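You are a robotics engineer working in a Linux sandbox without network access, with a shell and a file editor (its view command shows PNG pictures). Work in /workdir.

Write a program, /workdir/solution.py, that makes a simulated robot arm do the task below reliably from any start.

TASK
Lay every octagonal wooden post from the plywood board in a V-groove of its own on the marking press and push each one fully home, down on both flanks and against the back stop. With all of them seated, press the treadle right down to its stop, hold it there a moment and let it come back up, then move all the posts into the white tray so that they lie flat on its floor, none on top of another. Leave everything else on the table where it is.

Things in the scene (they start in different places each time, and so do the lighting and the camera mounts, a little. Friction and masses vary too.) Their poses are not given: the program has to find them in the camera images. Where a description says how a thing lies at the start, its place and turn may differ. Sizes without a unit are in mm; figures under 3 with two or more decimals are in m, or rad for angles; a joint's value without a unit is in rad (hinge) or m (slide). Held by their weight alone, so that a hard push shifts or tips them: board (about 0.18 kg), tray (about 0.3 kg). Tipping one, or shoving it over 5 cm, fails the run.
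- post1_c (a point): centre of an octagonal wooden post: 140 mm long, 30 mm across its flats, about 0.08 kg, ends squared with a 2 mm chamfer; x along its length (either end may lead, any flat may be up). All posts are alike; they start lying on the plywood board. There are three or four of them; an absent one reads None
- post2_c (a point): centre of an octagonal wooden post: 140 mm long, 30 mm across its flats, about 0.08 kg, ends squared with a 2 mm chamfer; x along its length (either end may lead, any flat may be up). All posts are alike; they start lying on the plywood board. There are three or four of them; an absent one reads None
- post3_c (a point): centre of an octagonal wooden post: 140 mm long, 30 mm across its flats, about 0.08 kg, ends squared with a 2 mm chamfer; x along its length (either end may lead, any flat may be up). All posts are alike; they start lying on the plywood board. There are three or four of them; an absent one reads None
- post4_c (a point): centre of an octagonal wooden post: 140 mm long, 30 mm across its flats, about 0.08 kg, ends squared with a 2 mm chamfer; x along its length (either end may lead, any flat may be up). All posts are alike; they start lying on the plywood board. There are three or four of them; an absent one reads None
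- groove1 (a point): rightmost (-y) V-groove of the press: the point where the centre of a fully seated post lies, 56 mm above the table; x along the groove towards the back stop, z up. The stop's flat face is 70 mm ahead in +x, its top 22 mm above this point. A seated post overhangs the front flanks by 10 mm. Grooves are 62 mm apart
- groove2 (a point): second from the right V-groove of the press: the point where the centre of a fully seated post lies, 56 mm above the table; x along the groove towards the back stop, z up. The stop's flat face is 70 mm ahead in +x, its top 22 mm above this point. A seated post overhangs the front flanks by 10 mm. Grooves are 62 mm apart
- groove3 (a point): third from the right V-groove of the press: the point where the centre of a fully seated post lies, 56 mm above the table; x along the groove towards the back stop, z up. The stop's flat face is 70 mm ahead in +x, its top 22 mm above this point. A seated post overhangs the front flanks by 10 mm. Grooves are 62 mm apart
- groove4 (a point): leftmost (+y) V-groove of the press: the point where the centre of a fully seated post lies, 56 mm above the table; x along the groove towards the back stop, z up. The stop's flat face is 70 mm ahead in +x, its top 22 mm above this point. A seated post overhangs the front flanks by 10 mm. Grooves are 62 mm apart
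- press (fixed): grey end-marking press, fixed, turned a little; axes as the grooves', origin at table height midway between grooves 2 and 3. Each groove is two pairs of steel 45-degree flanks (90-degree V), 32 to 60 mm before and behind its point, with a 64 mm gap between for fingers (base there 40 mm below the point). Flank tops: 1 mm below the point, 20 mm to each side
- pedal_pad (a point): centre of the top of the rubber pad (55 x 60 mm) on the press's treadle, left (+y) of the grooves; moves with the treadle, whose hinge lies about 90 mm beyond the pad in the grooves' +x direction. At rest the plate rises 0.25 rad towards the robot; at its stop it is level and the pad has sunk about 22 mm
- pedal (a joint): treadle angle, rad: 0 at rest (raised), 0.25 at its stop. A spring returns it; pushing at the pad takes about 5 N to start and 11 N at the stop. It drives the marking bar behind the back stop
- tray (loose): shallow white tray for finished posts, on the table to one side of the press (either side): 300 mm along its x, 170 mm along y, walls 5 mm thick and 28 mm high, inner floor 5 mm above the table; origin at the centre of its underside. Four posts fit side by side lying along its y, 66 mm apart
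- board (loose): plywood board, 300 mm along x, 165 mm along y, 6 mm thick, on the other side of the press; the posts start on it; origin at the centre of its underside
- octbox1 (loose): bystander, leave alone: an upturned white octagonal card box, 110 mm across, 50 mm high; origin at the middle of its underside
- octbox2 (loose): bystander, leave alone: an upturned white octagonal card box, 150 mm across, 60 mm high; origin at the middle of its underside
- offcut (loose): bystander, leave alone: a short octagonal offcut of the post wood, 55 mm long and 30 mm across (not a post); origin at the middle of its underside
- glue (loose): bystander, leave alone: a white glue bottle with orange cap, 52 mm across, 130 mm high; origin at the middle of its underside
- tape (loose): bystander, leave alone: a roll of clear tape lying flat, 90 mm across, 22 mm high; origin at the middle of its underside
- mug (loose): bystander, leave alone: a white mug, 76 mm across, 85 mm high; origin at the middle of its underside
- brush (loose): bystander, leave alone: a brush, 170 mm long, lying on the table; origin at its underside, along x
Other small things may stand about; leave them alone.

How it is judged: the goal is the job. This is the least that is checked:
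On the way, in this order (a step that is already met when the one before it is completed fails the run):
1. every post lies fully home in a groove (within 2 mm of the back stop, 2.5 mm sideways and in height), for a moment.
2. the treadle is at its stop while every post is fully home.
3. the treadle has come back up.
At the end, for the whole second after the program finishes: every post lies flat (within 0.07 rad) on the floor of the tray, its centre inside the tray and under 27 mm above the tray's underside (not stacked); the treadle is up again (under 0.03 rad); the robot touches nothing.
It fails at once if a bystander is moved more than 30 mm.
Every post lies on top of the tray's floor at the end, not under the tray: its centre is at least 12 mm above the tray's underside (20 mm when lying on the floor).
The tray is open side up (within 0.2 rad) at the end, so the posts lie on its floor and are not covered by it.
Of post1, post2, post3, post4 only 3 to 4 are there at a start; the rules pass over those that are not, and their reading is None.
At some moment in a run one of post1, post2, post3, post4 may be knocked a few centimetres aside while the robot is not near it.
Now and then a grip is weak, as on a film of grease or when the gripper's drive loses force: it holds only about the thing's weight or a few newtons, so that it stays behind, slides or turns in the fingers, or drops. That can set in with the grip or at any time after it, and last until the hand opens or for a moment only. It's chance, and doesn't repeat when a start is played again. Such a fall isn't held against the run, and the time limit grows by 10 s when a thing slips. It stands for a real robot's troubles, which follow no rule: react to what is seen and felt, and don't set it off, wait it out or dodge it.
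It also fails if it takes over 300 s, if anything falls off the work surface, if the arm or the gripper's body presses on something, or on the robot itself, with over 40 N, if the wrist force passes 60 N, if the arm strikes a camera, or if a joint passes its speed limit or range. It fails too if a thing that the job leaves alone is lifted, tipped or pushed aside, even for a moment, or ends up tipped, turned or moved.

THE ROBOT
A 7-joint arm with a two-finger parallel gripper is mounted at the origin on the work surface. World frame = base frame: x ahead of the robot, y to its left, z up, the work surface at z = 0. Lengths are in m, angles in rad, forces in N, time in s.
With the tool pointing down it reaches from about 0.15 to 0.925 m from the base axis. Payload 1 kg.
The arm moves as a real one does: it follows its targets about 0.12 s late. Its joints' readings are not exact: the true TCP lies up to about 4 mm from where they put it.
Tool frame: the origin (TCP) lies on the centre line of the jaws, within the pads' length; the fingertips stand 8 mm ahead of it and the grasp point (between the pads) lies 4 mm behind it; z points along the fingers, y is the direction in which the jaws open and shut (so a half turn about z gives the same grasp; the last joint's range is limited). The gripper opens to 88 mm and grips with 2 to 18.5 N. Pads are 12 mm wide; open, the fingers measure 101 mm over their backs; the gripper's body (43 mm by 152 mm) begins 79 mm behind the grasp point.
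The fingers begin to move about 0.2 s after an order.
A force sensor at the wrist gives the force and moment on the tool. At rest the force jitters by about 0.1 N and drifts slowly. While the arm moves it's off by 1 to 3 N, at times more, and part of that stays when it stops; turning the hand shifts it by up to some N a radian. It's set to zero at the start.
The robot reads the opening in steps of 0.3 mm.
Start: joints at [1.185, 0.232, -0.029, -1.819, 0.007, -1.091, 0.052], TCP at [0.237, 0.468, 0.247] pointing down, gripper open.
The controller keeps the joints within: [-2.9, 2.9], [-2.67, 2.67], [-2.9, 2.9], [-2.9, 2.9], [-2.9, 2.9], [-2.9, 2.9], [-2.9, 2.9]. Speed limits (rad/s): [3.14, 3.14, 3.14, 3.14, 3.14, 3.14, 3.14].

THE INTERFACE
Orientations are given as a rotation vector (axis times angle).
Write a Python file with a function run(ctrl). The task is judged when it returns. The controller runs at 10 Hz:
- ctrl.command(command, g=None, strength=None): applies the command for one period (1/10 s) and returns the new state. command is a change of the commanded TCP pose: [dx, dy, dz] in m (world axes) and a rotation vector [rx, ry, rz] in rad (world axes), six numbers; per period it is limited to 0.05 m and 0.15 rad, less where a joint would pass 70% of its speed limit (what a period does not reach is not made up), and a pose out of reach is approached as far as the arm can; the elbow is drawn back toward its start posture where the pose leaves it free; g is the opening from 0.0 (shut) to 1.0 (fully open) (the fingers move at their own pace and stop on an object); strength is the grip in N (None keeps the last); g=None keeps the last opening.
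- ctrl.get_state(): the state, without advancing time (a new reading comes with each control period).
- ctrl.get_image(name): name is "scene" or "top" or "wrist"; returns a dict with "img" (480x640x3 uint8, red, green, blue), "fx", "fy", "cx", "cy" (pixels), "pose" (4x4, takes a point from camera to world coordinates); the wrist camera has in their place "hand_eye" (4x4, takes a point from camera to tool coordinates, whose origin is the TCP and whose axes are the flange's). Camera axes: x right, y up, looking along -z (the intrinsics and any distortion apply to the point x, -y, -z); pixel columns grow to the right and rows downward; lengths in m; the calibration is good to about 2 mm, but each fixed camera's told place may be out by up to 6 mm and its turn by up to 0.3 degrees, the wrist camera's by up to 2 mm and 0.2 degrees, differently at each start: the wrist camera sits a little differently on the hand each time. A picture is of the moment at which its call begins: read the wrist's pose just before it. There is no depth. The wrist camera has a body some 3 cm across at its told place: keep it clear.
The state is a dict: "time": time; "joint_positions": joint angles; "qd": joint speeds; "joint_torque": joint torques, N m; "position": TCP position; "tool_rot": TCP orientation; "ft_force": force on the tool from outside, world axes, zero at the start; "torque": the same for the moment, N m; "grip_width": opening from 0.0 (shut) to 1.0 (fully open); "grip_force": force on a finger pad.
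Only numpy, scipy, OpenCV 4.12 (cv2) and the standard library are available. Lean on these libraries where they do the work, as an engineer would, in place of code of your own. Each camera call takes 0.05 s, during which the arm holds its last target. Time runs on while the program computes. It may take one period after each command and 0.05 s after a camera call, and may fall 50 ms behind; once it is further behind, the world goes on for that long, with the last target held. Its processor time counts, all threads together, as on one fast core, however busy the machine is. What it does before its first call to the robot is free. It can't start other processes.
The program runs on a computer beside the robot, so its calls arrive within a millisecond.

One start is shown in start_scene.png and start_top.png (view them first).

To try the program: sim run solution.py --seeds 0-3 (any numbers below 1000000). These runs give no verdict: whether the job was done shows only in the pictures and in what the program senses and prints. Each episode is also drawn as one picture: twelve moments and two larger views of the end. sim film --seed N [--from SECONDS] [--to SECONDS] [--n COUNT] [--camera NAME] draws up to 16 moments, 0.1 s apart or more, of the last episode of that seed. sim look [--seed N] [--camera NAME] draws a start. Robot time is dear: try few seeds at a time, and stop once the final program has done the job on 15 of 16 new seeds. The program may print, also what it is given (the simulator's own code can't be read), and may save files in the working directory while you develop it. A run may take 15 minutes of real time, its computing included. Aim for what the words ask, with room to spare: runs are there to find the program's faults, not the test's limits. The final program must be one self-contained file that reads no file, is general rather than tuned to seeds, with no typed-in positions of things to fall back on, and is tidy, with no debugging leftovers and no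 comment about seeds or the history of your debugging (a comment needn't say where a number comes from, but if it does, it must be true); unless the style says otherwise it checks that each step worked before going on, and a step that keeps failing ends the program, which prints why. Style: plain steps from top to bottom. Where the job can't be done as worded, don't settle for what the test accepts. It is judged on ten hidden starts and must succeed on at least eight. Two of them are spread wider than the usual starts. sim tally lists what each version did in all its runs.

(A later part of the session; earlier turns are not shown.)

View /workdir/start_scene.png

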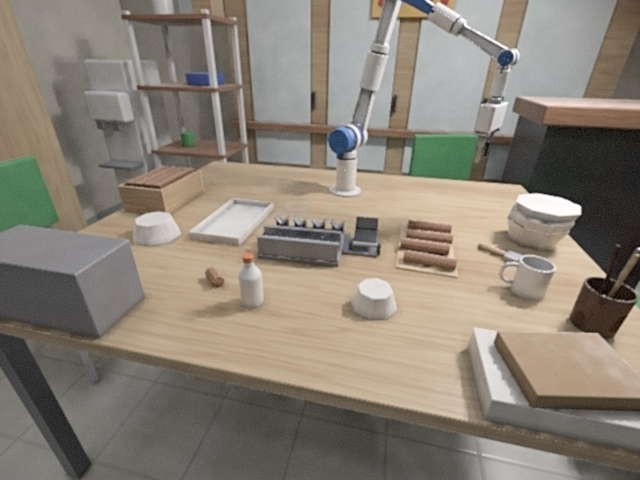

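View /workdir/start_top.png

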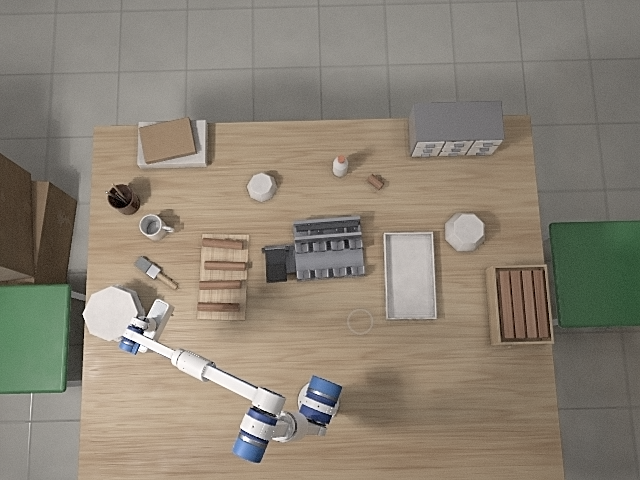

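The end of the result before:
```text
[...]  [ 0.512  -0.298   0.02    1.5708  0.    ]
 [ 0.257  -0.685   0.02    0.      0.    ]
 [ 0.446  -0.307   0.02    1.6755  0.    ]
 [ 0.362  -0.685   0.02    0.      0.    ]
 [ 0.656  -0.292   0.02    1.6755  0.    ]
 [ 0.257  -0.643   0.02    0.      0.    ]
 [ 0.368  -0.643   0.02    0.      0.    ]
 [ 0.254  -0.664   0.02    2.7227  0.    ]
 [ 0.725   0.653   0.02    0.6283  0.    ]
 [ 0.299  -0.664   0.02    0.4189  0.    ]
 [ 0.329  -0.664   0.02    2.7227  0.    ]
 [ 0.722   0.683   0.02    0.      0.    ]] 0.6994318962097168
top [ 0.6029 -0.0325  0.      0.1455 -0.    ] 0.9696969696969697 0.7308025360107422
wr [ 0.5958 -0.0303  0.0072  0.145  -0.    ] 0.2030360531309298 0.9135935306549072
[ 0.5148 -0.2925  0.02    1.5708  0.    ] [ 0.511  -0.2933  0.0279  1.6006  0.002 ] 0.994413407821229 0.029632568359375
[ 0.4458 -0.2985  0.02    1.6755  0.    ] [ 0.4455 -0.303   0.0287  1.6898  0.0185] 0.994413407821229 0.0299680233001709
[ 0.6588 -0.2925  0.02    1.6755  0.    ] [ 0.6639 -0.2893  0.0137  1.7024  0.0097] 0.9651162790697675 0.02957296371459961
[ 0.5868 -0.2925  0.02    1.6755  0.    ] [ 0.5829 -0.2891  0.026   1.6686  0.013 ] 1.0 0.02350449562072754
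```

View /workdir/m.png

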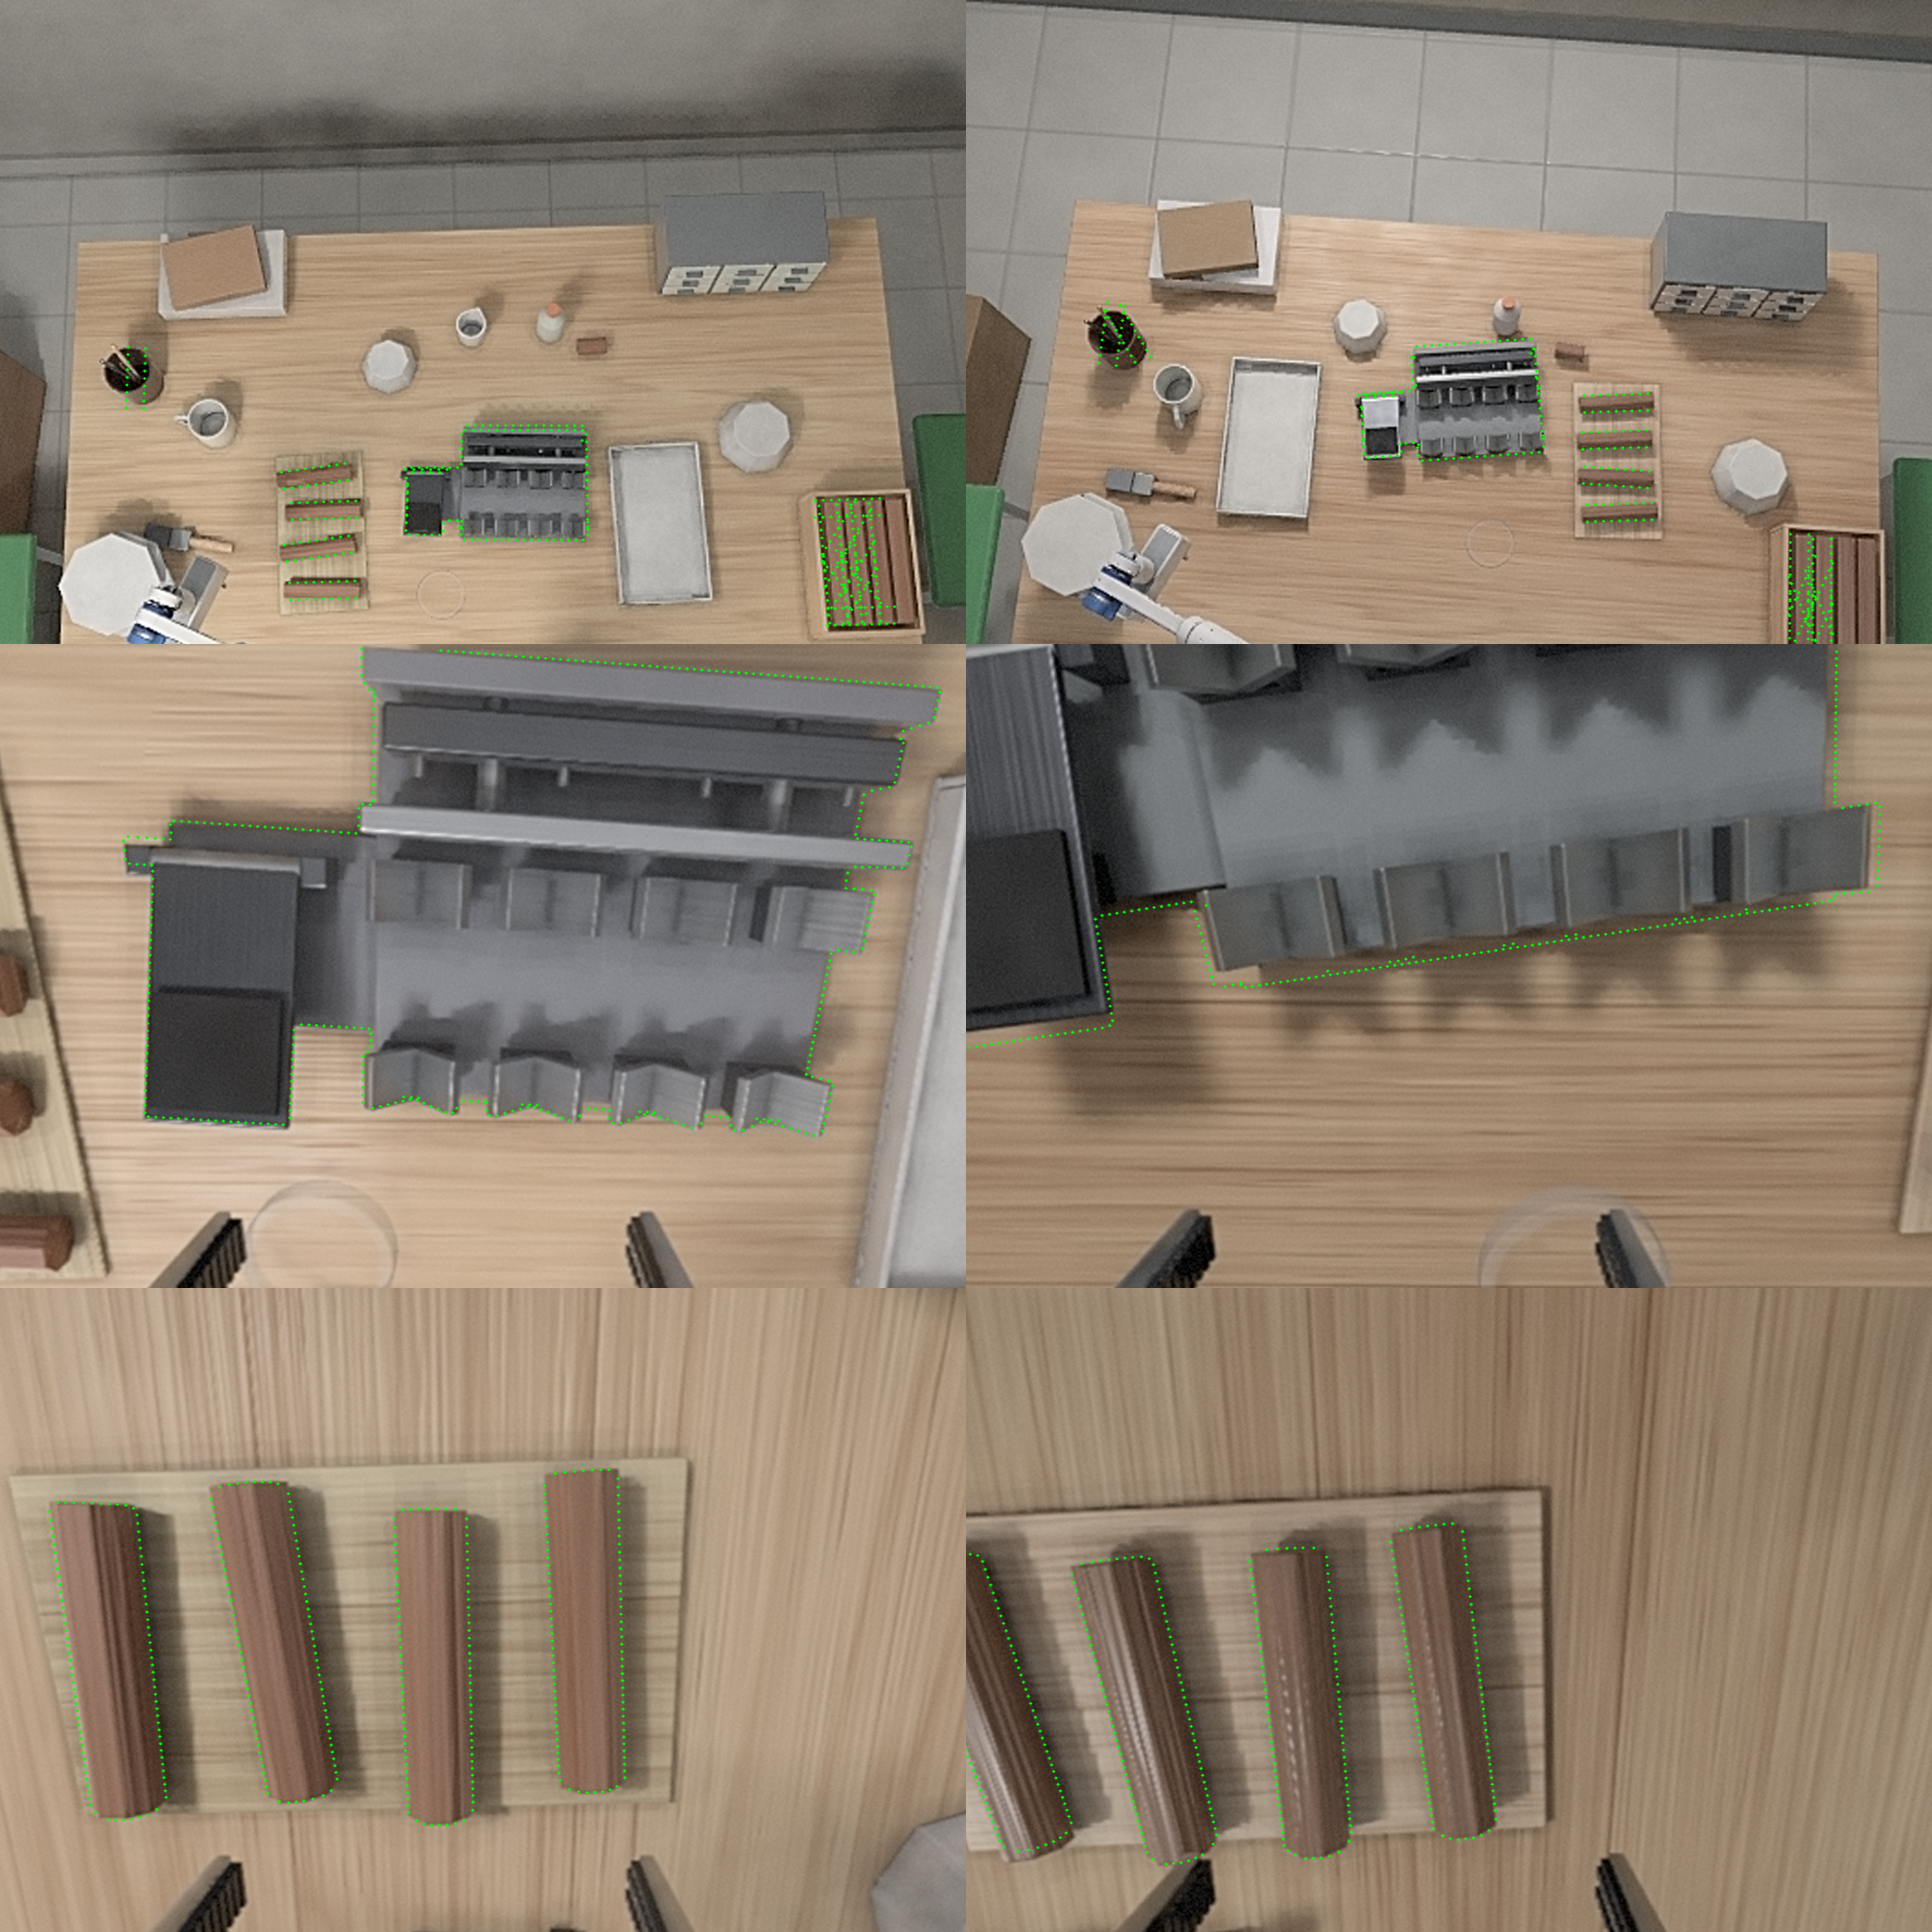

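```bash
cd /workdir; cat > p2.py <<'E'


def measure_posts(views, centre, reach):
    """The posts near centre, measured in two wrist views."""
    eye = views[0].camera[:3, 3]
    posts = []
    for rough in search_posts(views[0], centre, reach):
        best, confirmed = None, 0.5
        for rise in (0.0, 0.03, -0.03):          # its height is not known yet
            guess = np.r_[rough[:3] + (eye - rough[:3]) * rise / (eye[2] - rough[2]), rough[3:]]
            post, share = fit(views, "red", POST, guess, (0.02, 0.02, 0.03, 0.2, 0.3), (24, 12, 6, 3, 3))
            if share > confirmed:
                best, confirmed = post, share
            if confirmed > 0.85:
                break
        if best is not None and not any(same_post(best, p) and abs(best[2] - p[2]) < 0.015 for p in posts):
            posts.append(best)
    return posts


# ---------------------------------------------------------------- the arm

PERIOD = 0.1
MAX_OPENING = 0.088
GRIP_FORCE = 18.0
FLIP = np.diag([1.0, -1.0, -1.0])   # the hand's pose has z up; the tool frame has z along the fingers


class Arm:
    """Smooth moves, moves by feel, the gripper and the wrist camera."""

    def __init__(self, ctrl):
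        self.ctrl = ctrl
        self.state = ctrl.get_state()
        ahead = Rotation.from_rotvec(self.state["tool_rot"]).apply([1, 0, 0])
        self.target = pose(*self.state["position"], np.arctan2(ahead[1], ahead[0]), -np.arcsin(ahead[2]))
        self.opening = MAX_OPENING

    @property
    def position(self):
        return np.array(self.state["position"])

    @property
    def force(self):
        return np.array(self.state["ft_force"])

    @property
    def width(self):
        return self.state["grip_width"] * MAX_OPENING

    def step(self, target):
        turn = Rotation.from_matrix(axes(target) @ axes(self.target).T).as_rotvec()
        self.state = self.ctrl.command(np.r_[target[:3] - self.target[:3], turn],
                                       g=self.opening / MAX_OPENING, strength=GRIP_FORCE)
        self.target = target

    def wait(self, seconds):
        for _ in range(round(seconds / PERIOD)):
            self.step(self.target)

    def move(self, goal, settle=0.0, guard=25.0):
        """A straight, smooth move. It stops if the force on the hand changes by more than guard."""
        start, rest = self.target, self.force
        distance, turn = np.linalg.norm(goal[:3] - start[:3]), np.abs(goal[3:] - start[3:]).max()
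        seconds = max(distance / 0.28, 2.4 * np.sqrt(distance), turn / 0.85, 0.2)
        for phase in np.linspace(0, np.pi, int(np.ceil(seconds / PERIOD)) + 1)[1:]:
            self.step(start + (goal - start) * (1 - np.cos(phase)) / 2)
            if np.linalg.norm(self.force - rest) > guard:
                self.step(np.r_[self.position, self.target[3:]])
                raise Setback("the hand ran into something")
        self.wait(settle)

    def rise(self, height):
        if self.target[2] < height:
            self.move(at_height(self.target, height), guard=np.inf)

    def feel(self, direction, distance, speed, limit, rest=None):
        """Creep along a direction until it takes limit newtons. Returns whether it did."""
        direction = np.asarray(direction) / np.linalg.norm(direction)
        rest = self.force if rest is None else rest
        steps = int(np.ceil(distance / speed / PERIOD))
        for i in range(steps + 2):
            self.step(self.target + np.r_[direction * distance / steps * (i < steps), 0, 0])
            if (rest - self.force) @ direction > limit:
                return True
        return False

    def grip(self, opening):
        """Set the fingers and wait until they have stopped."""
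        self.opening = opening
        self.wait(0.3)
        for _ in range(20):
            before = self.width
            self.wait(PERIOD)
            if abs(self.width - before) < 0.0005:
                break

    def view(self):
        """A wrist picture in world coordinates, without the rows that show the fingers."""
        state = self.ctrl.get_state()
        tool = np.eye(4)
        tool[:3, :3], tool[:3, 3] = Rotation.from_rotvec(state["tool_rot"]).as_matrix(), state["position"]
        shot = self.ctrl.get_image("wrist")
        return View(shot, tool @ shot["hand_eye"], FINGER_ROW)

    def stereo(self, goal, baseline):
        """Two wrist pictures from either side of a pose, the nearer side first."""
        sides = sorted((offset(goal, y=s * baseline / 2) for s in (-1, 1)),
                       key=lambda p: np.linalg.norm(p[:3] - self.target[:3]))
        views = []
        for side in sides:
            self.move(side, settle=0.3)
            views.append(self.view())
        return views

    def holds_post(self):
        return abs(self.width - POST_WIDTH) < 0.005

    def post_in_hand(self, expected):
        """The held post's pose in the hand's frame, as the wrist camera sees it, or None."""
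        shot = self.ctrl.get_image("wrist")
        view = View(shot, np.diag([1.0, -1.0, -1.0, 1.0]) @ shot["hand_eye"])
        best, confirmed = None, 0.5
        for pitch in (0.0, 0.3, -0.3, 0.6, -0.6):
            post, share = fit([view], "red", POST, expected + pose(pitch=pitch),
                              (0.02, 0.003, 0.005, 0.01, 0.3), (32, 16, 8, 4, 3))
            if share > confirmed:
                best, confirmed = post, share
            if confirmed > 0.75:
                break
        return best


def handy(post):
    """The post, described with the end leading that keeps the last joint near its middle."""
    return facing(post, np.arctan2(post[1], post[0]))


# ---------------------------------------------------------------- the workplace

TRAVEL_Z = 0.12         # clears the press and whatever lies on it
TURNS = np.arange(-0.72, 0.73, 0.06)


class Workplace:
    """Where the press, the tray and the posts are."""

    def __init__(self, arm):
        self.arm = arm
        shot = arm.ctrl.get_image("top")
        view = View(shot, np.array(shot["pose"]))
        presses = search(view, "grey", PRESS, pose(0.55, 0, 0.04), (0.45, 0.55), TURNS, 0.6)
        if not presses:
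            raise Failure("the press is not in sight")
        self.press = self.fit_from_above(view, PRESS, presses[0])

        trays = [t for t in search(view, "grey", TRAY, at_height(self.press, 0.02), (0.38, 0.7), TURNS, 0.6)
                 if abs(relative(self.press, t)[1]) > 0.17]
        if not trays:
            raise Failure("the tray is not in sight")
        self.tray = self.fit_from_above(view, TRAY, trays[0])
        self.tray_side = np.sign(relative(self.press, self.tray)[1])

        self.clutter = self.find_clutter(view)
        self.top_error = np.zeros(3)
        self.start_posts = [p for p in self.posts_from_above(view)
                            if -0.55 < self.tray_side * relative(self.press, p)[1] < -0.12]
        self.count = len(self.start_posts)
        if self.count not in (3, 4):
            raise Failure(f"{self.count} posts are seen on the board, not three or four")

    @staticmethod
    def fit_from_above(view, shape, rough):
        return fit([view], "grey", shape, at_height(rough, 0), (0.02, 0.02, 1e-4, 0.1, 1e-4), (4, 3, 2))[0]

    def find_clutter(self, view):
        """Mask of the things in the top picture that have a post's colour but not its size."""
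        ends = view.project(to_world(self.press, [[0, 0, 0.02], [0, POST_LENGTH, 0.02]]))
        post_pixels = np.linalg.norm(ends[1] - ends[0])
        clutter = np.zeros(view.red.shape, np.uint8)
        for blob in cv2.findContours(np.uint8(view.red > 0.5), cv2.RETR_EXTERNAL, cv2.CHAIN_APPROX_SIMPLE)[0]:
            width, length = sorted(np.array(cv2.minAreaRect(blob)[1]) / post_pixels)
            if width > 0.15 and not (0.75 < length < 1.25 and width < 0.4):
                cv2.drawContours(clutter, [blob], 0, 1, cv2.FILLED)
        return cv2.dilate(clutter, np.ones((5, 5), np.uint8)) > 0

    def posts_from_above(self, view):
        view.red[self.clutter] = 0
        posts = search_posts(view, at_height(self.press, SLOT_Z), (0.38, 0.66))
        return [at_height(p, GROOVE_Z) if self.over_press(p) else p for p in posts]

    def over_press(self, post):
        x, y = relative(self.press, post)[:2]
        return -0.08 < x < 0.15 and -0.125 < y < 0.22

    def survey(self):
        """Swing the arm aside and find all the posts in the top picture."""
        side = 1 if self.arm.target[1] > 0 else -1
        self.arm.move(pose(0.08, 0.38 * side, 0.22, side), settle=0.2)
        shot = self.arm.ctrl.get_image("top")
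        camera = np.array(shot["pose"])
        camera[:3, 3] -= self.top_error
        return self.posts_from_above(View(shot, camera))

    def view_press(self):
        return self.arm.stereo(at_height(offset(self.press, -0.017, 0.04), 0.22), 0.10)

    def measure_press(self):
        """Measure the press from close by; this also shows how far the top camera is out."""
        rough = self.press
        self.press, share = fit(self.view_press(), "grey", PRESS, rough,
                                (0.02, 0.02, 0.005, 0.1, 1e-4), (24, 12, 6, 3, 3))
        if share < 0.5:
            raise Failure("the press does not look as expected from close by")
        self.top_error[:2] = (rough - self.press)[:2]
        for thing in [self.tray] + self.start_posts:
            thing[:3] -= self.top_error

    def inspect_press(self):
        """The posts on the press."""
        return measure_posts(self.view_press(), offset(self.press, z=GROOVE_Z), (0.17, 0.22))

    def inspect_tray(self):
        """Measure the tray, which may have been shifted, and return the posts in and around it."""
        across = handy(self.tray + pose(yaw=np.pi / 2))
        views = self.arm.stereo(at_height(offset(across, -0.055), 0.19), 0.08)
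        self.tray, share = fit(views, "grey", TRAY, self.tray, (0.02, 0.02, 0.005, 0.1, 1e-4), (32, 16, 8, 4, 3))
        if share < 0.5:
            raise Failure("the tray does not look as expected from close by")
        posts = measure_posts(views, offset(self.tray, z=SLOT_Z), (0.2, 0.16))
        return [p for p in posts if not self.over_press(p)]

    def grooves(self):
        """Poses of seated posts, the one farthest from the board first."""
        return [offset(self.press, 0, y, GROOVE_Z) for y in GROOVE_Y][::-int(self.tray_side)]

    def slots(self):
        """Poses of posts in the tray."""
        return [handy(offset(self.tray, x, 0, SLOT_Z) + pose(yaw=np.pi / 2)) for x in SLOT_X]

    def groove_error(self, post):
        """The post's pose relative to a seated post's in the nearest groove."""
        return min((relative(groove, post) for groove in self.grooves()), key=lambda e: abs(e[1]))

    def in_groove(self, post):
        x, y, z, yaw, pitch = np.abs(self.groove_error(post))
        return x < 0.025 and y < 0.004 and z < 0.005 and yaw < 0.05 and pitch < 0.08

    def is_home(self, post):
        return self.in_groove(post) and self.groove_error(post)[0] > -0.0015

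    def in_tray(self, post):
        """Whether the post lies flat on the tray's floor."""
        ends = to_local(self.tray, to_world(post, [[s * POST_LENGTH / 2, 0, 0] for s in (-1, 1)]))
        return bool(np.all(np.abs(ends - [0, 0, SLOT_Z]) < [0.14, 0.085, 0.007]))


# ---------------------------------------------------------------- handling one post

RELEASE_OPENING = 0.046
FINGER = np.array(list(itertools.product((-0.006, 0, 0.006), (0, 0.0065), (-0.008, -0.002, 0.005, 0.015, 0.03))))


def plan_grasp(place, post, others):
    """The hand pose and opening, near the post's middle, that leave the fingers most room."""
    solids = [ConvexHull(to_world(p, part)).equations
              for p, shape in [(place.press, PRESS), (place.tray, TRAY)] + [(o, POST) for o in others]
              for part in shape]
    faces, firsts = np.vstack(solids), np.cumsum([0] + [len(s) for s in solids[:-1]])
    best, best_score = None, -np.inf
    for along, opening, up in itertools.product((0, 0.01, -0.01, 0.019, -0.019),
                                                (0.054, 0.046, 0.040, 0.036), (0, 0.004)):
        hand = offset(post, along, 0, up)
        hand[4] = np.clip(hand[4], -0.5, 0.5)
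        finger = FINGER + [0, opening / 2, 0]
        points = to_world(hand, np.vstack([finger, finger * [1, -1, 1]]))
        outside = np.maximum.reduceat(points @ faces[:, :3].T + faces[:, 3], firsts, axis=1).min()
        room = min(outside, (opening - POST_WIDTH) / 2)
        score = min(room, 0.005) + 0.02 * opening - 0.1 * abs(along) - 0.4 * up
        if score > best_score:
            best, best_score = (hand, opening), score
    return best


def pick(arm, place, rough, done):
    """Measure the post near a rough pose, grasp it and lift it. Posts in done are left alone.

    Returns the post's pose before the lift and its pose in the hand.
    """
    rough = handy(pose(*rough[:4]))
    arm.opening = 0.054
    views = arm.stereo(at_height(offset(rough, -0.04), rough[2] + 0.12), 0.07)
    posts = measure_posts(views, rough, (0.16, 0.16))
    wanted = [p for p in posts if not any(same_post(p, d) for d in done)]
    if not wanted:
        raise Setback("no post where one was expected")
    post = min(wanted, key=lambda p: np.linalg.norm(p[:2] - rough[:2]))
    hand, arm.opening = plan_grasp(place, facing(post, rough[3]), [p for p in posts if p is not post])

    arm.move(offset(hand, z=0.045))
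    arm.move(offset(hand, z=0.028), settle=0.2)
    if arm.feel(-axes(hand)[:, 2], 0.028, 0.03, 8.0):
        raise Setback("the fingers are blocked on the way down")
    arm.grip(0.0)
    if not arm.holds_post():
        arm.grip(RELEASE_OPENING)
        raise Setback("the fingers did not close on a post")
    arm.rise(max(TRAVEL_Z, post[2] + 0.04))
    if not arm.holds_post():
        raise Setback("the post slipped out as it was lifted")
    post = facing(post, hand[3])
    return post, pose(*to_local(hand, post[:3]), 0, post[4] - hand[4])


def hand_for(goal, held):
    """The hand pose that puts a post, held as given, at the goal."""
    hand = goal - pose(pitch=held[4] if abs(held[4]) > 0.06 else 0)
    return offset(hand, *-held[:3])


def lower(arm, hand):
    """Lower the held post until it rests on something. Returns how far above the plan that is."""
    arm.move(at_height(hand, max(arm.target[2] - 0.02, hand[2] + 0.02)))
    arm.move(hand + pose(z=0.008), settle=0.2, guard=8.0)
    arm.feel([0, 0, -1], 0.016, 0.01, 3.0)
    return arm.position[2] - hand[2]


def release(arm):
    arm.grip(RELEASE_OPENING)
    arm.rise(TRAVEL_Z)


def lay(arm, goal, source, held):
    """Carry the held post to the goal and set it down there."""
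    arm.move(at_height(goal, arm.target[2]), settle=0.1)
    if not arm.holds_post():
        raise Setback("the post dropped on the way")
    seen = arm.post_in_hand(held)
    if seen is None or abs(seen[4]) > 0.5:
        raise Setback("the post has shifted too far in the fingers")
    excess = lower(arm, hand_for(goal, seen))
    if not arm.holds_post():
        raise Setback("the post slipped out as it was lowered")
    if excess > 0.007:
        raise Setback("something is in the way of the post")
    release(arm)


def put_back(arm, source, held):
    """Return a post that is still in the hand to where it came from."""
    arm.rise(TRAVEL_Z)
    hand = hand_for(source, held)
    arm.move(at_height(hand, max(arm.target[2], hand[2] + 0.02)), settle=0.2)
    arm.feel([0, 0, -1], arm.target[2] - hand[2] + 0.003, 0.025, 6.0)
    release(arm)


def transfer(arm, place, rough, goal, done):
    source, held = pick(arm, place, rough, done)
    try:
        lay(arm, goal, source, held)
    except Setback:
        if arm.holds_post():
            put_back(arm, source, held)
        raise


# ---------------------------------------------------------------- the steps of the job

ROUNDS = 6
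LAY_SHORT = 0.006       # posts are laid this far from the back stop, then pushed home


def recover(arm, setback):
    print(f"{arm.state['time']:.0f} s: {setback}; looking again")
    arm.grip(max(arm.opening, RELEASE_OPENING))
    arm.rise(TRAVEL_Z + 0.02)


def gather(arm, place, waiting, present, seats, inspect, settled):
    """Bring posts to free seats until an inspection finds them all settled. Returns them.

    waiting are the posts to move; present are those at the destination, settled or not.
    """
    for _ in range(ROUNDS):
        try:
            for post in waiting:
                present = [p for p in present if p is not post]
                free = [s for s in seats() if all(axis_distance(s, p).min() > 0.048 for p in present)]
                if not free:
                    raise Setback("there is no free place for the next post")
                transfer(arm, place, post, free[0], [p for p in present if settled(p)])
                present.append(free[0])
        except Setback as setback:
            recover(arm, setback)

        present = inspect()
        waiting = sorted((p for p in present if not settled(p)), key=lambda p: -p[2])
        if len(present) - len(waiting) >= place.count:
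            return [p for p in present if settled(p)]
        if len(present) < place.count:
            waiting += [p for p in place.survey() if not any(same_post(p, q) for q in present)]
    raise Failure("the posts could not all be brought into place")


def push_home(arm, place, posts):
    """Push each post against the back stop with the shut fingertips."""
    errors = [place.groove_error(p) for p in posts]
    behind = min(e[0] for e in errors) - POST_LENGTH / 2 - 0.006 - 0.008
    forward = axes(place.press)[:, 0]
    arm.opening = 0.0
    for i, (post, error) in enumerate(sorted(zip(posts, errors), key=lambda pair: pair[0][1])):
        groove = min(place.grooves(), key=lambda g: np.linalg.norm(g[:2] - post[:2]))
        start = offset(groove, behind)
        if i == 0:
            arm.move(at_height(start, TRAVEL_Z))
        arm.move(start, settle=0.2, guard=10.0)
        rest = arm.force
        slide = -POST_LENGTH / 2 - 0.006 - behind
        stopped = arm.feel(forward, slide - 0.004, 0.02, 5.0, rest) or arm.feel(forward, 0.012, 0.005, 5.0, rest)
        arm.move(start, guard=np.inf)
        if not stopped:
            raise Setback("a post did not come up against the back stop")
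    arm.rise(TRAVEL_Z)


def touch_pad(arm, place):
    """Find the top of the treadle's pad by feel. Returns its height and the force at rest."""
    arm.move(offset(place.press, *PAD + [0, 0, 0.008 + 0.007]), settle=0.3, guard=10.0)
    rest = arm.force
    if not arm.feel([0, 0, -1], 0.016, 0.008, 2.5, rest):
        raise Setback("the treadle's pad is not where it should be")
    return arm.position[2], rest


def work_treadle(arm, place):
    """Press the treadle to its stop, hold it, let it up and check that it has come back."""
    arm.opening = 0.0
    arm.move(at_height(offset(place.press, *PAD), TRAVEL_Z))
    top, rest = touch_pad(arm, place)
    first = arm.target
    stroke = axes(place.press) @ PAD_STROKE
    stopped = arm.feel(stroke, 0.016, 0.015, 20.0, rest) or arm.feel(stroke, 0.016, 0.004, 20.0, rest)
    arm.wait(1.0)
    sunk = top - arm.position[2]
    arm.feel(-stroke, np.linalg.norm(arm.target[:3] - first[:3]), 0.025, np.inf)
    if not stopped or sunk < 0.018:
        raise Setback("the treadle did not reach its stop")
    if touch_pad(arm, place)[0] < top - 0.002:
        raise Setback("the treadle has not come back up")
    arm.rise(TRAVEL_Z)


def mark_posts(arm, place):
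    """Seat every post and work the treadle with all of them home. Returns the posts."""
    def seats():
        return [offset(groove, -LAY_SHORT) for groove in place.grooves()]

    waiting, posts = place.start_posts, []
    for _ in range(ROUNDS):
        posts = gather(arm, place, waiting, posts, seats, place.inspect_press, place.in_groove)
        waiting = []
        try:
            push_home(arm, place, posts)
            posts = place.inspect_press()
            if sum(map(place.is_home, posts)) < place.count:
                raise Setback("not every post is home")
            work_treadle(arm, place)
            posts = place.inspect_press()
            if sum(map(place.is_home, posts)) < place.count:
                raise Setback("a post left its seat while the treadle was worked")
            return posts
        except Setback as setback:
            recover(arm, setback)
    raise Failure("the posts could not be marked")


def run(ctrl):
    arm = Arm(ctrl)
    try:
        place = Workplace(arm)
        place.measure_press()
        print(f"found the press, the tray and {place.count} posts")

        posts = mark_posts(arm, place)
        print(f"{arm.state['time']:.0f} s: treadle worked with every post home")

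        posts.sort(key=lambda p: np.linalg.norm(p[:2] - place.tray[:2]))
        gather(arm, place, posts, place.inspect_tray(), place.slots, place.inspect_tray, place.in_tray)
        print(f"{arm.state['time']:.0f} s: every post lies flat in the tray")
    except (Failure, Setback) as reason:
        print(f"{arm.state['time']:.0f} s: giving up: {reason}")
E
cat > rec.py <<'E'

# ---- development recorder
import pickle, time as _t, glob as _g
np.set_printoptions(precision=4,suppress=True,linewidth=170)
LOG={'img':[],'st':[],'ev':[]}
class Rec:
    def __init__(s,c): s.c=c
    def get_state(s): return s.c.get_state()
    def command(s,*a,**k):
        st=s.c.command(*a,**k); LOG['st'].append((st,np.array(a[0]),k.get('g'))); return st
    def get_image(s,n):
        st=s.c.get_state(); d=s.c.get_image(n); LOG['img'].append(dict(d,s=st,name=n)); return d
def now(): return round(LOG['st'][-1][0]['time'],1) if LOG['st'] else 0
_fit=fit
def fit(views,colour,shape,guess,slack,*a):
    r=_fit(views,colour,shape,guess,slack,*a)
    LOG['ev'].append((now(),'fit',len(LOG['img']),len(views),'post' if shape is POST else 'press' if shape is PRESS else 'tray',guess,r)); return r
def _w(o,n,f):
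    g=getattr(o,n) if not isinstance(o,dict) else o[n]
    def h(*a,**k):
        r=g(*a,**k); print(now(),n,f(a,r)); return r
    if isinstance(o,dict): o[n]=h
    else: setattr(o,n,h)
_w(Arm,'post_in_hand',lambda a,r:(a[1],r,round(a[0].width,4)))
_w(globals(),'lower',lambda a,r:round(r,4))
_w(globals(),'plan_grasp',lambda a,r:(a[1],r[0]-a[1],r[1]))
_w(globals(),'touch_pad',lambda a,r:round(r[0],4))
_w(Workplace,'measure_press',lambda a,r:(a[0].press,a[0].top_error))
_w(Workplace,'inspect_press',lambda a,r:np.array([a[0].groove_error(p) for p in r]))
_w(Workplace,'inspect_tray',lambda a,r:(a[0].tray,np.array([relative(a[0].tray+pose(yaw=np.pi/2),p) for p in r])))
_w(Workplace,'survey',lambda a,r:np.array(r))
_run=run
def run(ctrl):
    try: _run(Rec(ctrl))
    finally:
        n='d/run_%03d.pkl'%len(_g.glob('d/run_*')); pickle.dump(LOG,open(n,'wb')); print(n)
E
cat p1.py p2.py > solution.py; cat solution.py rec.py > dev.py; time sim run dev.py --seeds 1
```

```text
seed 1: ran (202.92 s, 11.82 s of it while the program computed)
  peaks (forces smoothed over 0.04 s; joint_speed as a share of its limit): {'wrist_N': 25.4, 'joint_speed': 0.25}
  printed:
    3.6 measure_press (array([ 0.4358, -0.0652,  0.0026, -0.065 , -0.    ]), array([-0.0037,  0.0088,  0.    ]))
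    found the press, the tray and 4 posts
    6.9 plan_grasp (array([0.2869, 0.3099, 0.023 , 1.5213, 0.0172]), array([0., 0., 0., 0., 0.]), 0.054)
    12.9 post_in_hand (array([0., 0., 0., 0., 0.]), array([ 0.002 ,  0.0007,  0.0041, -0.0028, -0.0512]), 0.0296)
    14.7 lower 0.004
    19.3 plan_grasp (array([0.4349, 0.3083, 0.0234, 1.5754, 0.0099]), array([0., 0., 0., 0., 0.]), 0.054)
    25.4 post_in_hand (array([0., 0., 0., 0., 0.]), array([ 0.0019,  0.0006,  0.0041, -0.0055, -0.0536]), 0.0296)
    27.2 lower 0.0047
    31.8 plan_grasp (array([0.5026, 0.3248, 0.0233, 1.6428, 0.0083]), array([0., 0., 0., 0., 0.]), 0.054)
    38.0 post_in_hand (array([0., 0., 0., 0., 0.]), array([ 0.0016,  0.0006,  0.0048, -0.0057, -0.0537]), 0.0296)
    39.7 lower 0.0047
    44.5 plan_grasp (array([0.3632, 0.3186, 0.0232, 1.6475, 0.029 ]), array([0., 0., 0., 0., 0.]), 0.054)
    50.6 post_in_hand (array([0., 0., 0., 0., 0.]), array([ 0.0019,  0.0008,  0.0013, -0.004 , -0.0244]), 0.0296)
    52.6 lower 0.0009
    56.2 inspect_press [[-0.006  -0.0007 -0.0018 -0.0189 -0.0459]
     [-0.0086 -0.0007 -0.0044 -0.0087  0.0084]
     [-0.0073 -0.0001 -0.004  -0.0047 -0.0445]
     [-0.0161 -0.0016 -0.006   0.0209 -0.0814]]
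    59.1 plan_grasp (array([ 0.4202, -0.0968,  0.0577, -0.0754, -0.0432]), array([0., 0., 0., 0., 0.]), 0.054)
    64.3 post_in_hand (array([0., 0., 0., 0., 0.]), array([-0.0005,  0.0012,  0.002 ,  0.0029, -0.0568]), 0.0296)
    70 s: the hand ran into something; looking again
    72.5 inspect_press [[-0.0082 -0.0006 -0.0041 -0.02    0.0294]
     [-0.0059 -0.0007 -0.0018 -0.016  -0.0407]
     [-0.0087 -0.001  -0.0043  0.0207 -0.0643]
     [-0.0071 -0.0003 -0.0041 -0.004  -0.0392]]
    92.6 inspect_press [[-0.0005 -0.0008 -0.0016 -0.017  -0.0455]
     [-0.0008 -0.0002 -0.004  -0.002  -0.043 ]
     [-0.0008 -0.0007 -0.0044 -0.0064  0.0059]
     [-0.0015 -0.001  -0.0046  0.0187 -0.0622]]
    93 s: not every post is home; looking again
    95.9 inspect_press [[-0.0007 -0.0007 -0.0042 -0.0084  0.0114]
     [-0.0003 -0.0008 -0.0015 -0.0149 -0.0413]
     [-0.0016 -0.001  -0.0047  0.0183 -0.0614]
     [-0.0009 -0.0003 -0.0037 -0.0029 -0.0482]]
    114.2 inspect_press [[-0.0005 -0.0008 -0.0014 -0.0176 -0.0478]
     [-0.0008 -0.0002 -0.0039 -0.0019 -0.0464]
     [-0.0006 -0.0005 -0.0041 -0.008   0.0097]
     [-0.0016 -0.001  -0.0043  0.021  -0.0667]]
    114 s: not every post is home; looking again
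    117.5 inspect_press [[-0.0008 -0.0008 -0.0045 -0.0079  0.0115]
     [-0.0002 -0.0007 -0.0018 -0.0131 -0.0344]
     [-0.0015 -0.0009 -0.0041  0.0189 -0.0652]
     [-0.0008 -0.0003 -0.0037 -0.0024 -0.046 ]]
    135.6 inspect_press [[-0.0004 -0.0008 -0.0016 -0.0144 -0.0401]
     [-0.0009 -0.0002 -0.0039 -0.0028 -0.0507]
     [-0.0007 -0.0007 -0.0044 -0.0122  0.0162]
     [-0.0015 -0.001  -0.0044  0.0197 -0.0647]]
    136 s: not every post is home; looking again
    138.9 inspect_press [[-0.0008 -0.0007 -0.0043 -0.0098  0.0116]
     [-0.0002 -0.0007 -0.0018 -0.0095 -0.0288]
     [-0.0015 -0.001  -0.0046  0.0162 -0.0568]
     [-0.0007 -0.0003 -0.0032 -0.0023 -0.0432]]
    157.0 inspect_press [[-0.0005 -0.0008 -0.0016 -0.0153 -0.045 ]
     [-0.0008 -0.0002 -0.0037 -0.0019 -0.0455]
     [-0.0006 -0.0006 -0.0041 -0.0121  0.016 ]
     [-0.0016 -0.001  -0.0045  0.0196 -0.064 ]]
    157 s: not every post is home; looking again
    160.2 inspect_press [[-0.0008 -0.0008 -0.0045 -0.0081  0.0119]
     [-0.0005 -0.0007 -0.0018 -0.0187 -0.0465]
     [-0.0016 -0.001  -0.0045  0.0179 -0.063 ]
     [-0.0009 -0.0003 -0.0039 -0.0017 -0.0449]]
    178.6 inspect_press [[-0.0005 -0.0007 -0.0017 -0.0164 -0.0451]
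     [-0.0007 -0.0003 -0.0038 -0.0022 -0.0443]
     [-0.0006 -0.0005 -0.004  -0.0088  0.011 ]
     [-0.0016 -0.001  -0.0044  0.0209 -0.0677]]
    179 s: not every post is home; looking again
    181.9 inspect_press [[-0.0008 -0.0006 -0.0041 -0.0051  0.006 ]
     [-0.0002 -0.0008 -0.0014 -0.012  -0.0351]
     [-0.0015 -0.001  -0.0045  0.0168 -0.0589]
     [-0.0008 -0.0002 -0.0039 -0.0016 -0.0428]]
    200.1 inspect_press [[-0.0004 -0.0008 -0.0015 -0.0161 -0.0433]
     [-0.0008 -0.0002 -0.0038 -0.003  -0.0508]
     [-0.0007 -0.0006 -0.0042 -0.0091  0.011 ]
     [-0.0016 -0.001  -0.0042  0.0215 -0.0701]]
    200 s: not every post is home; looking again
    202 s: giving up: the posts could not be marked
    d/run_000.pkl
seed 1 drawn, picture: /workdir/pics/film_4_1.png
1 run

real	4m59.132s
user	0m0.035s
sys	0m0.016s
```

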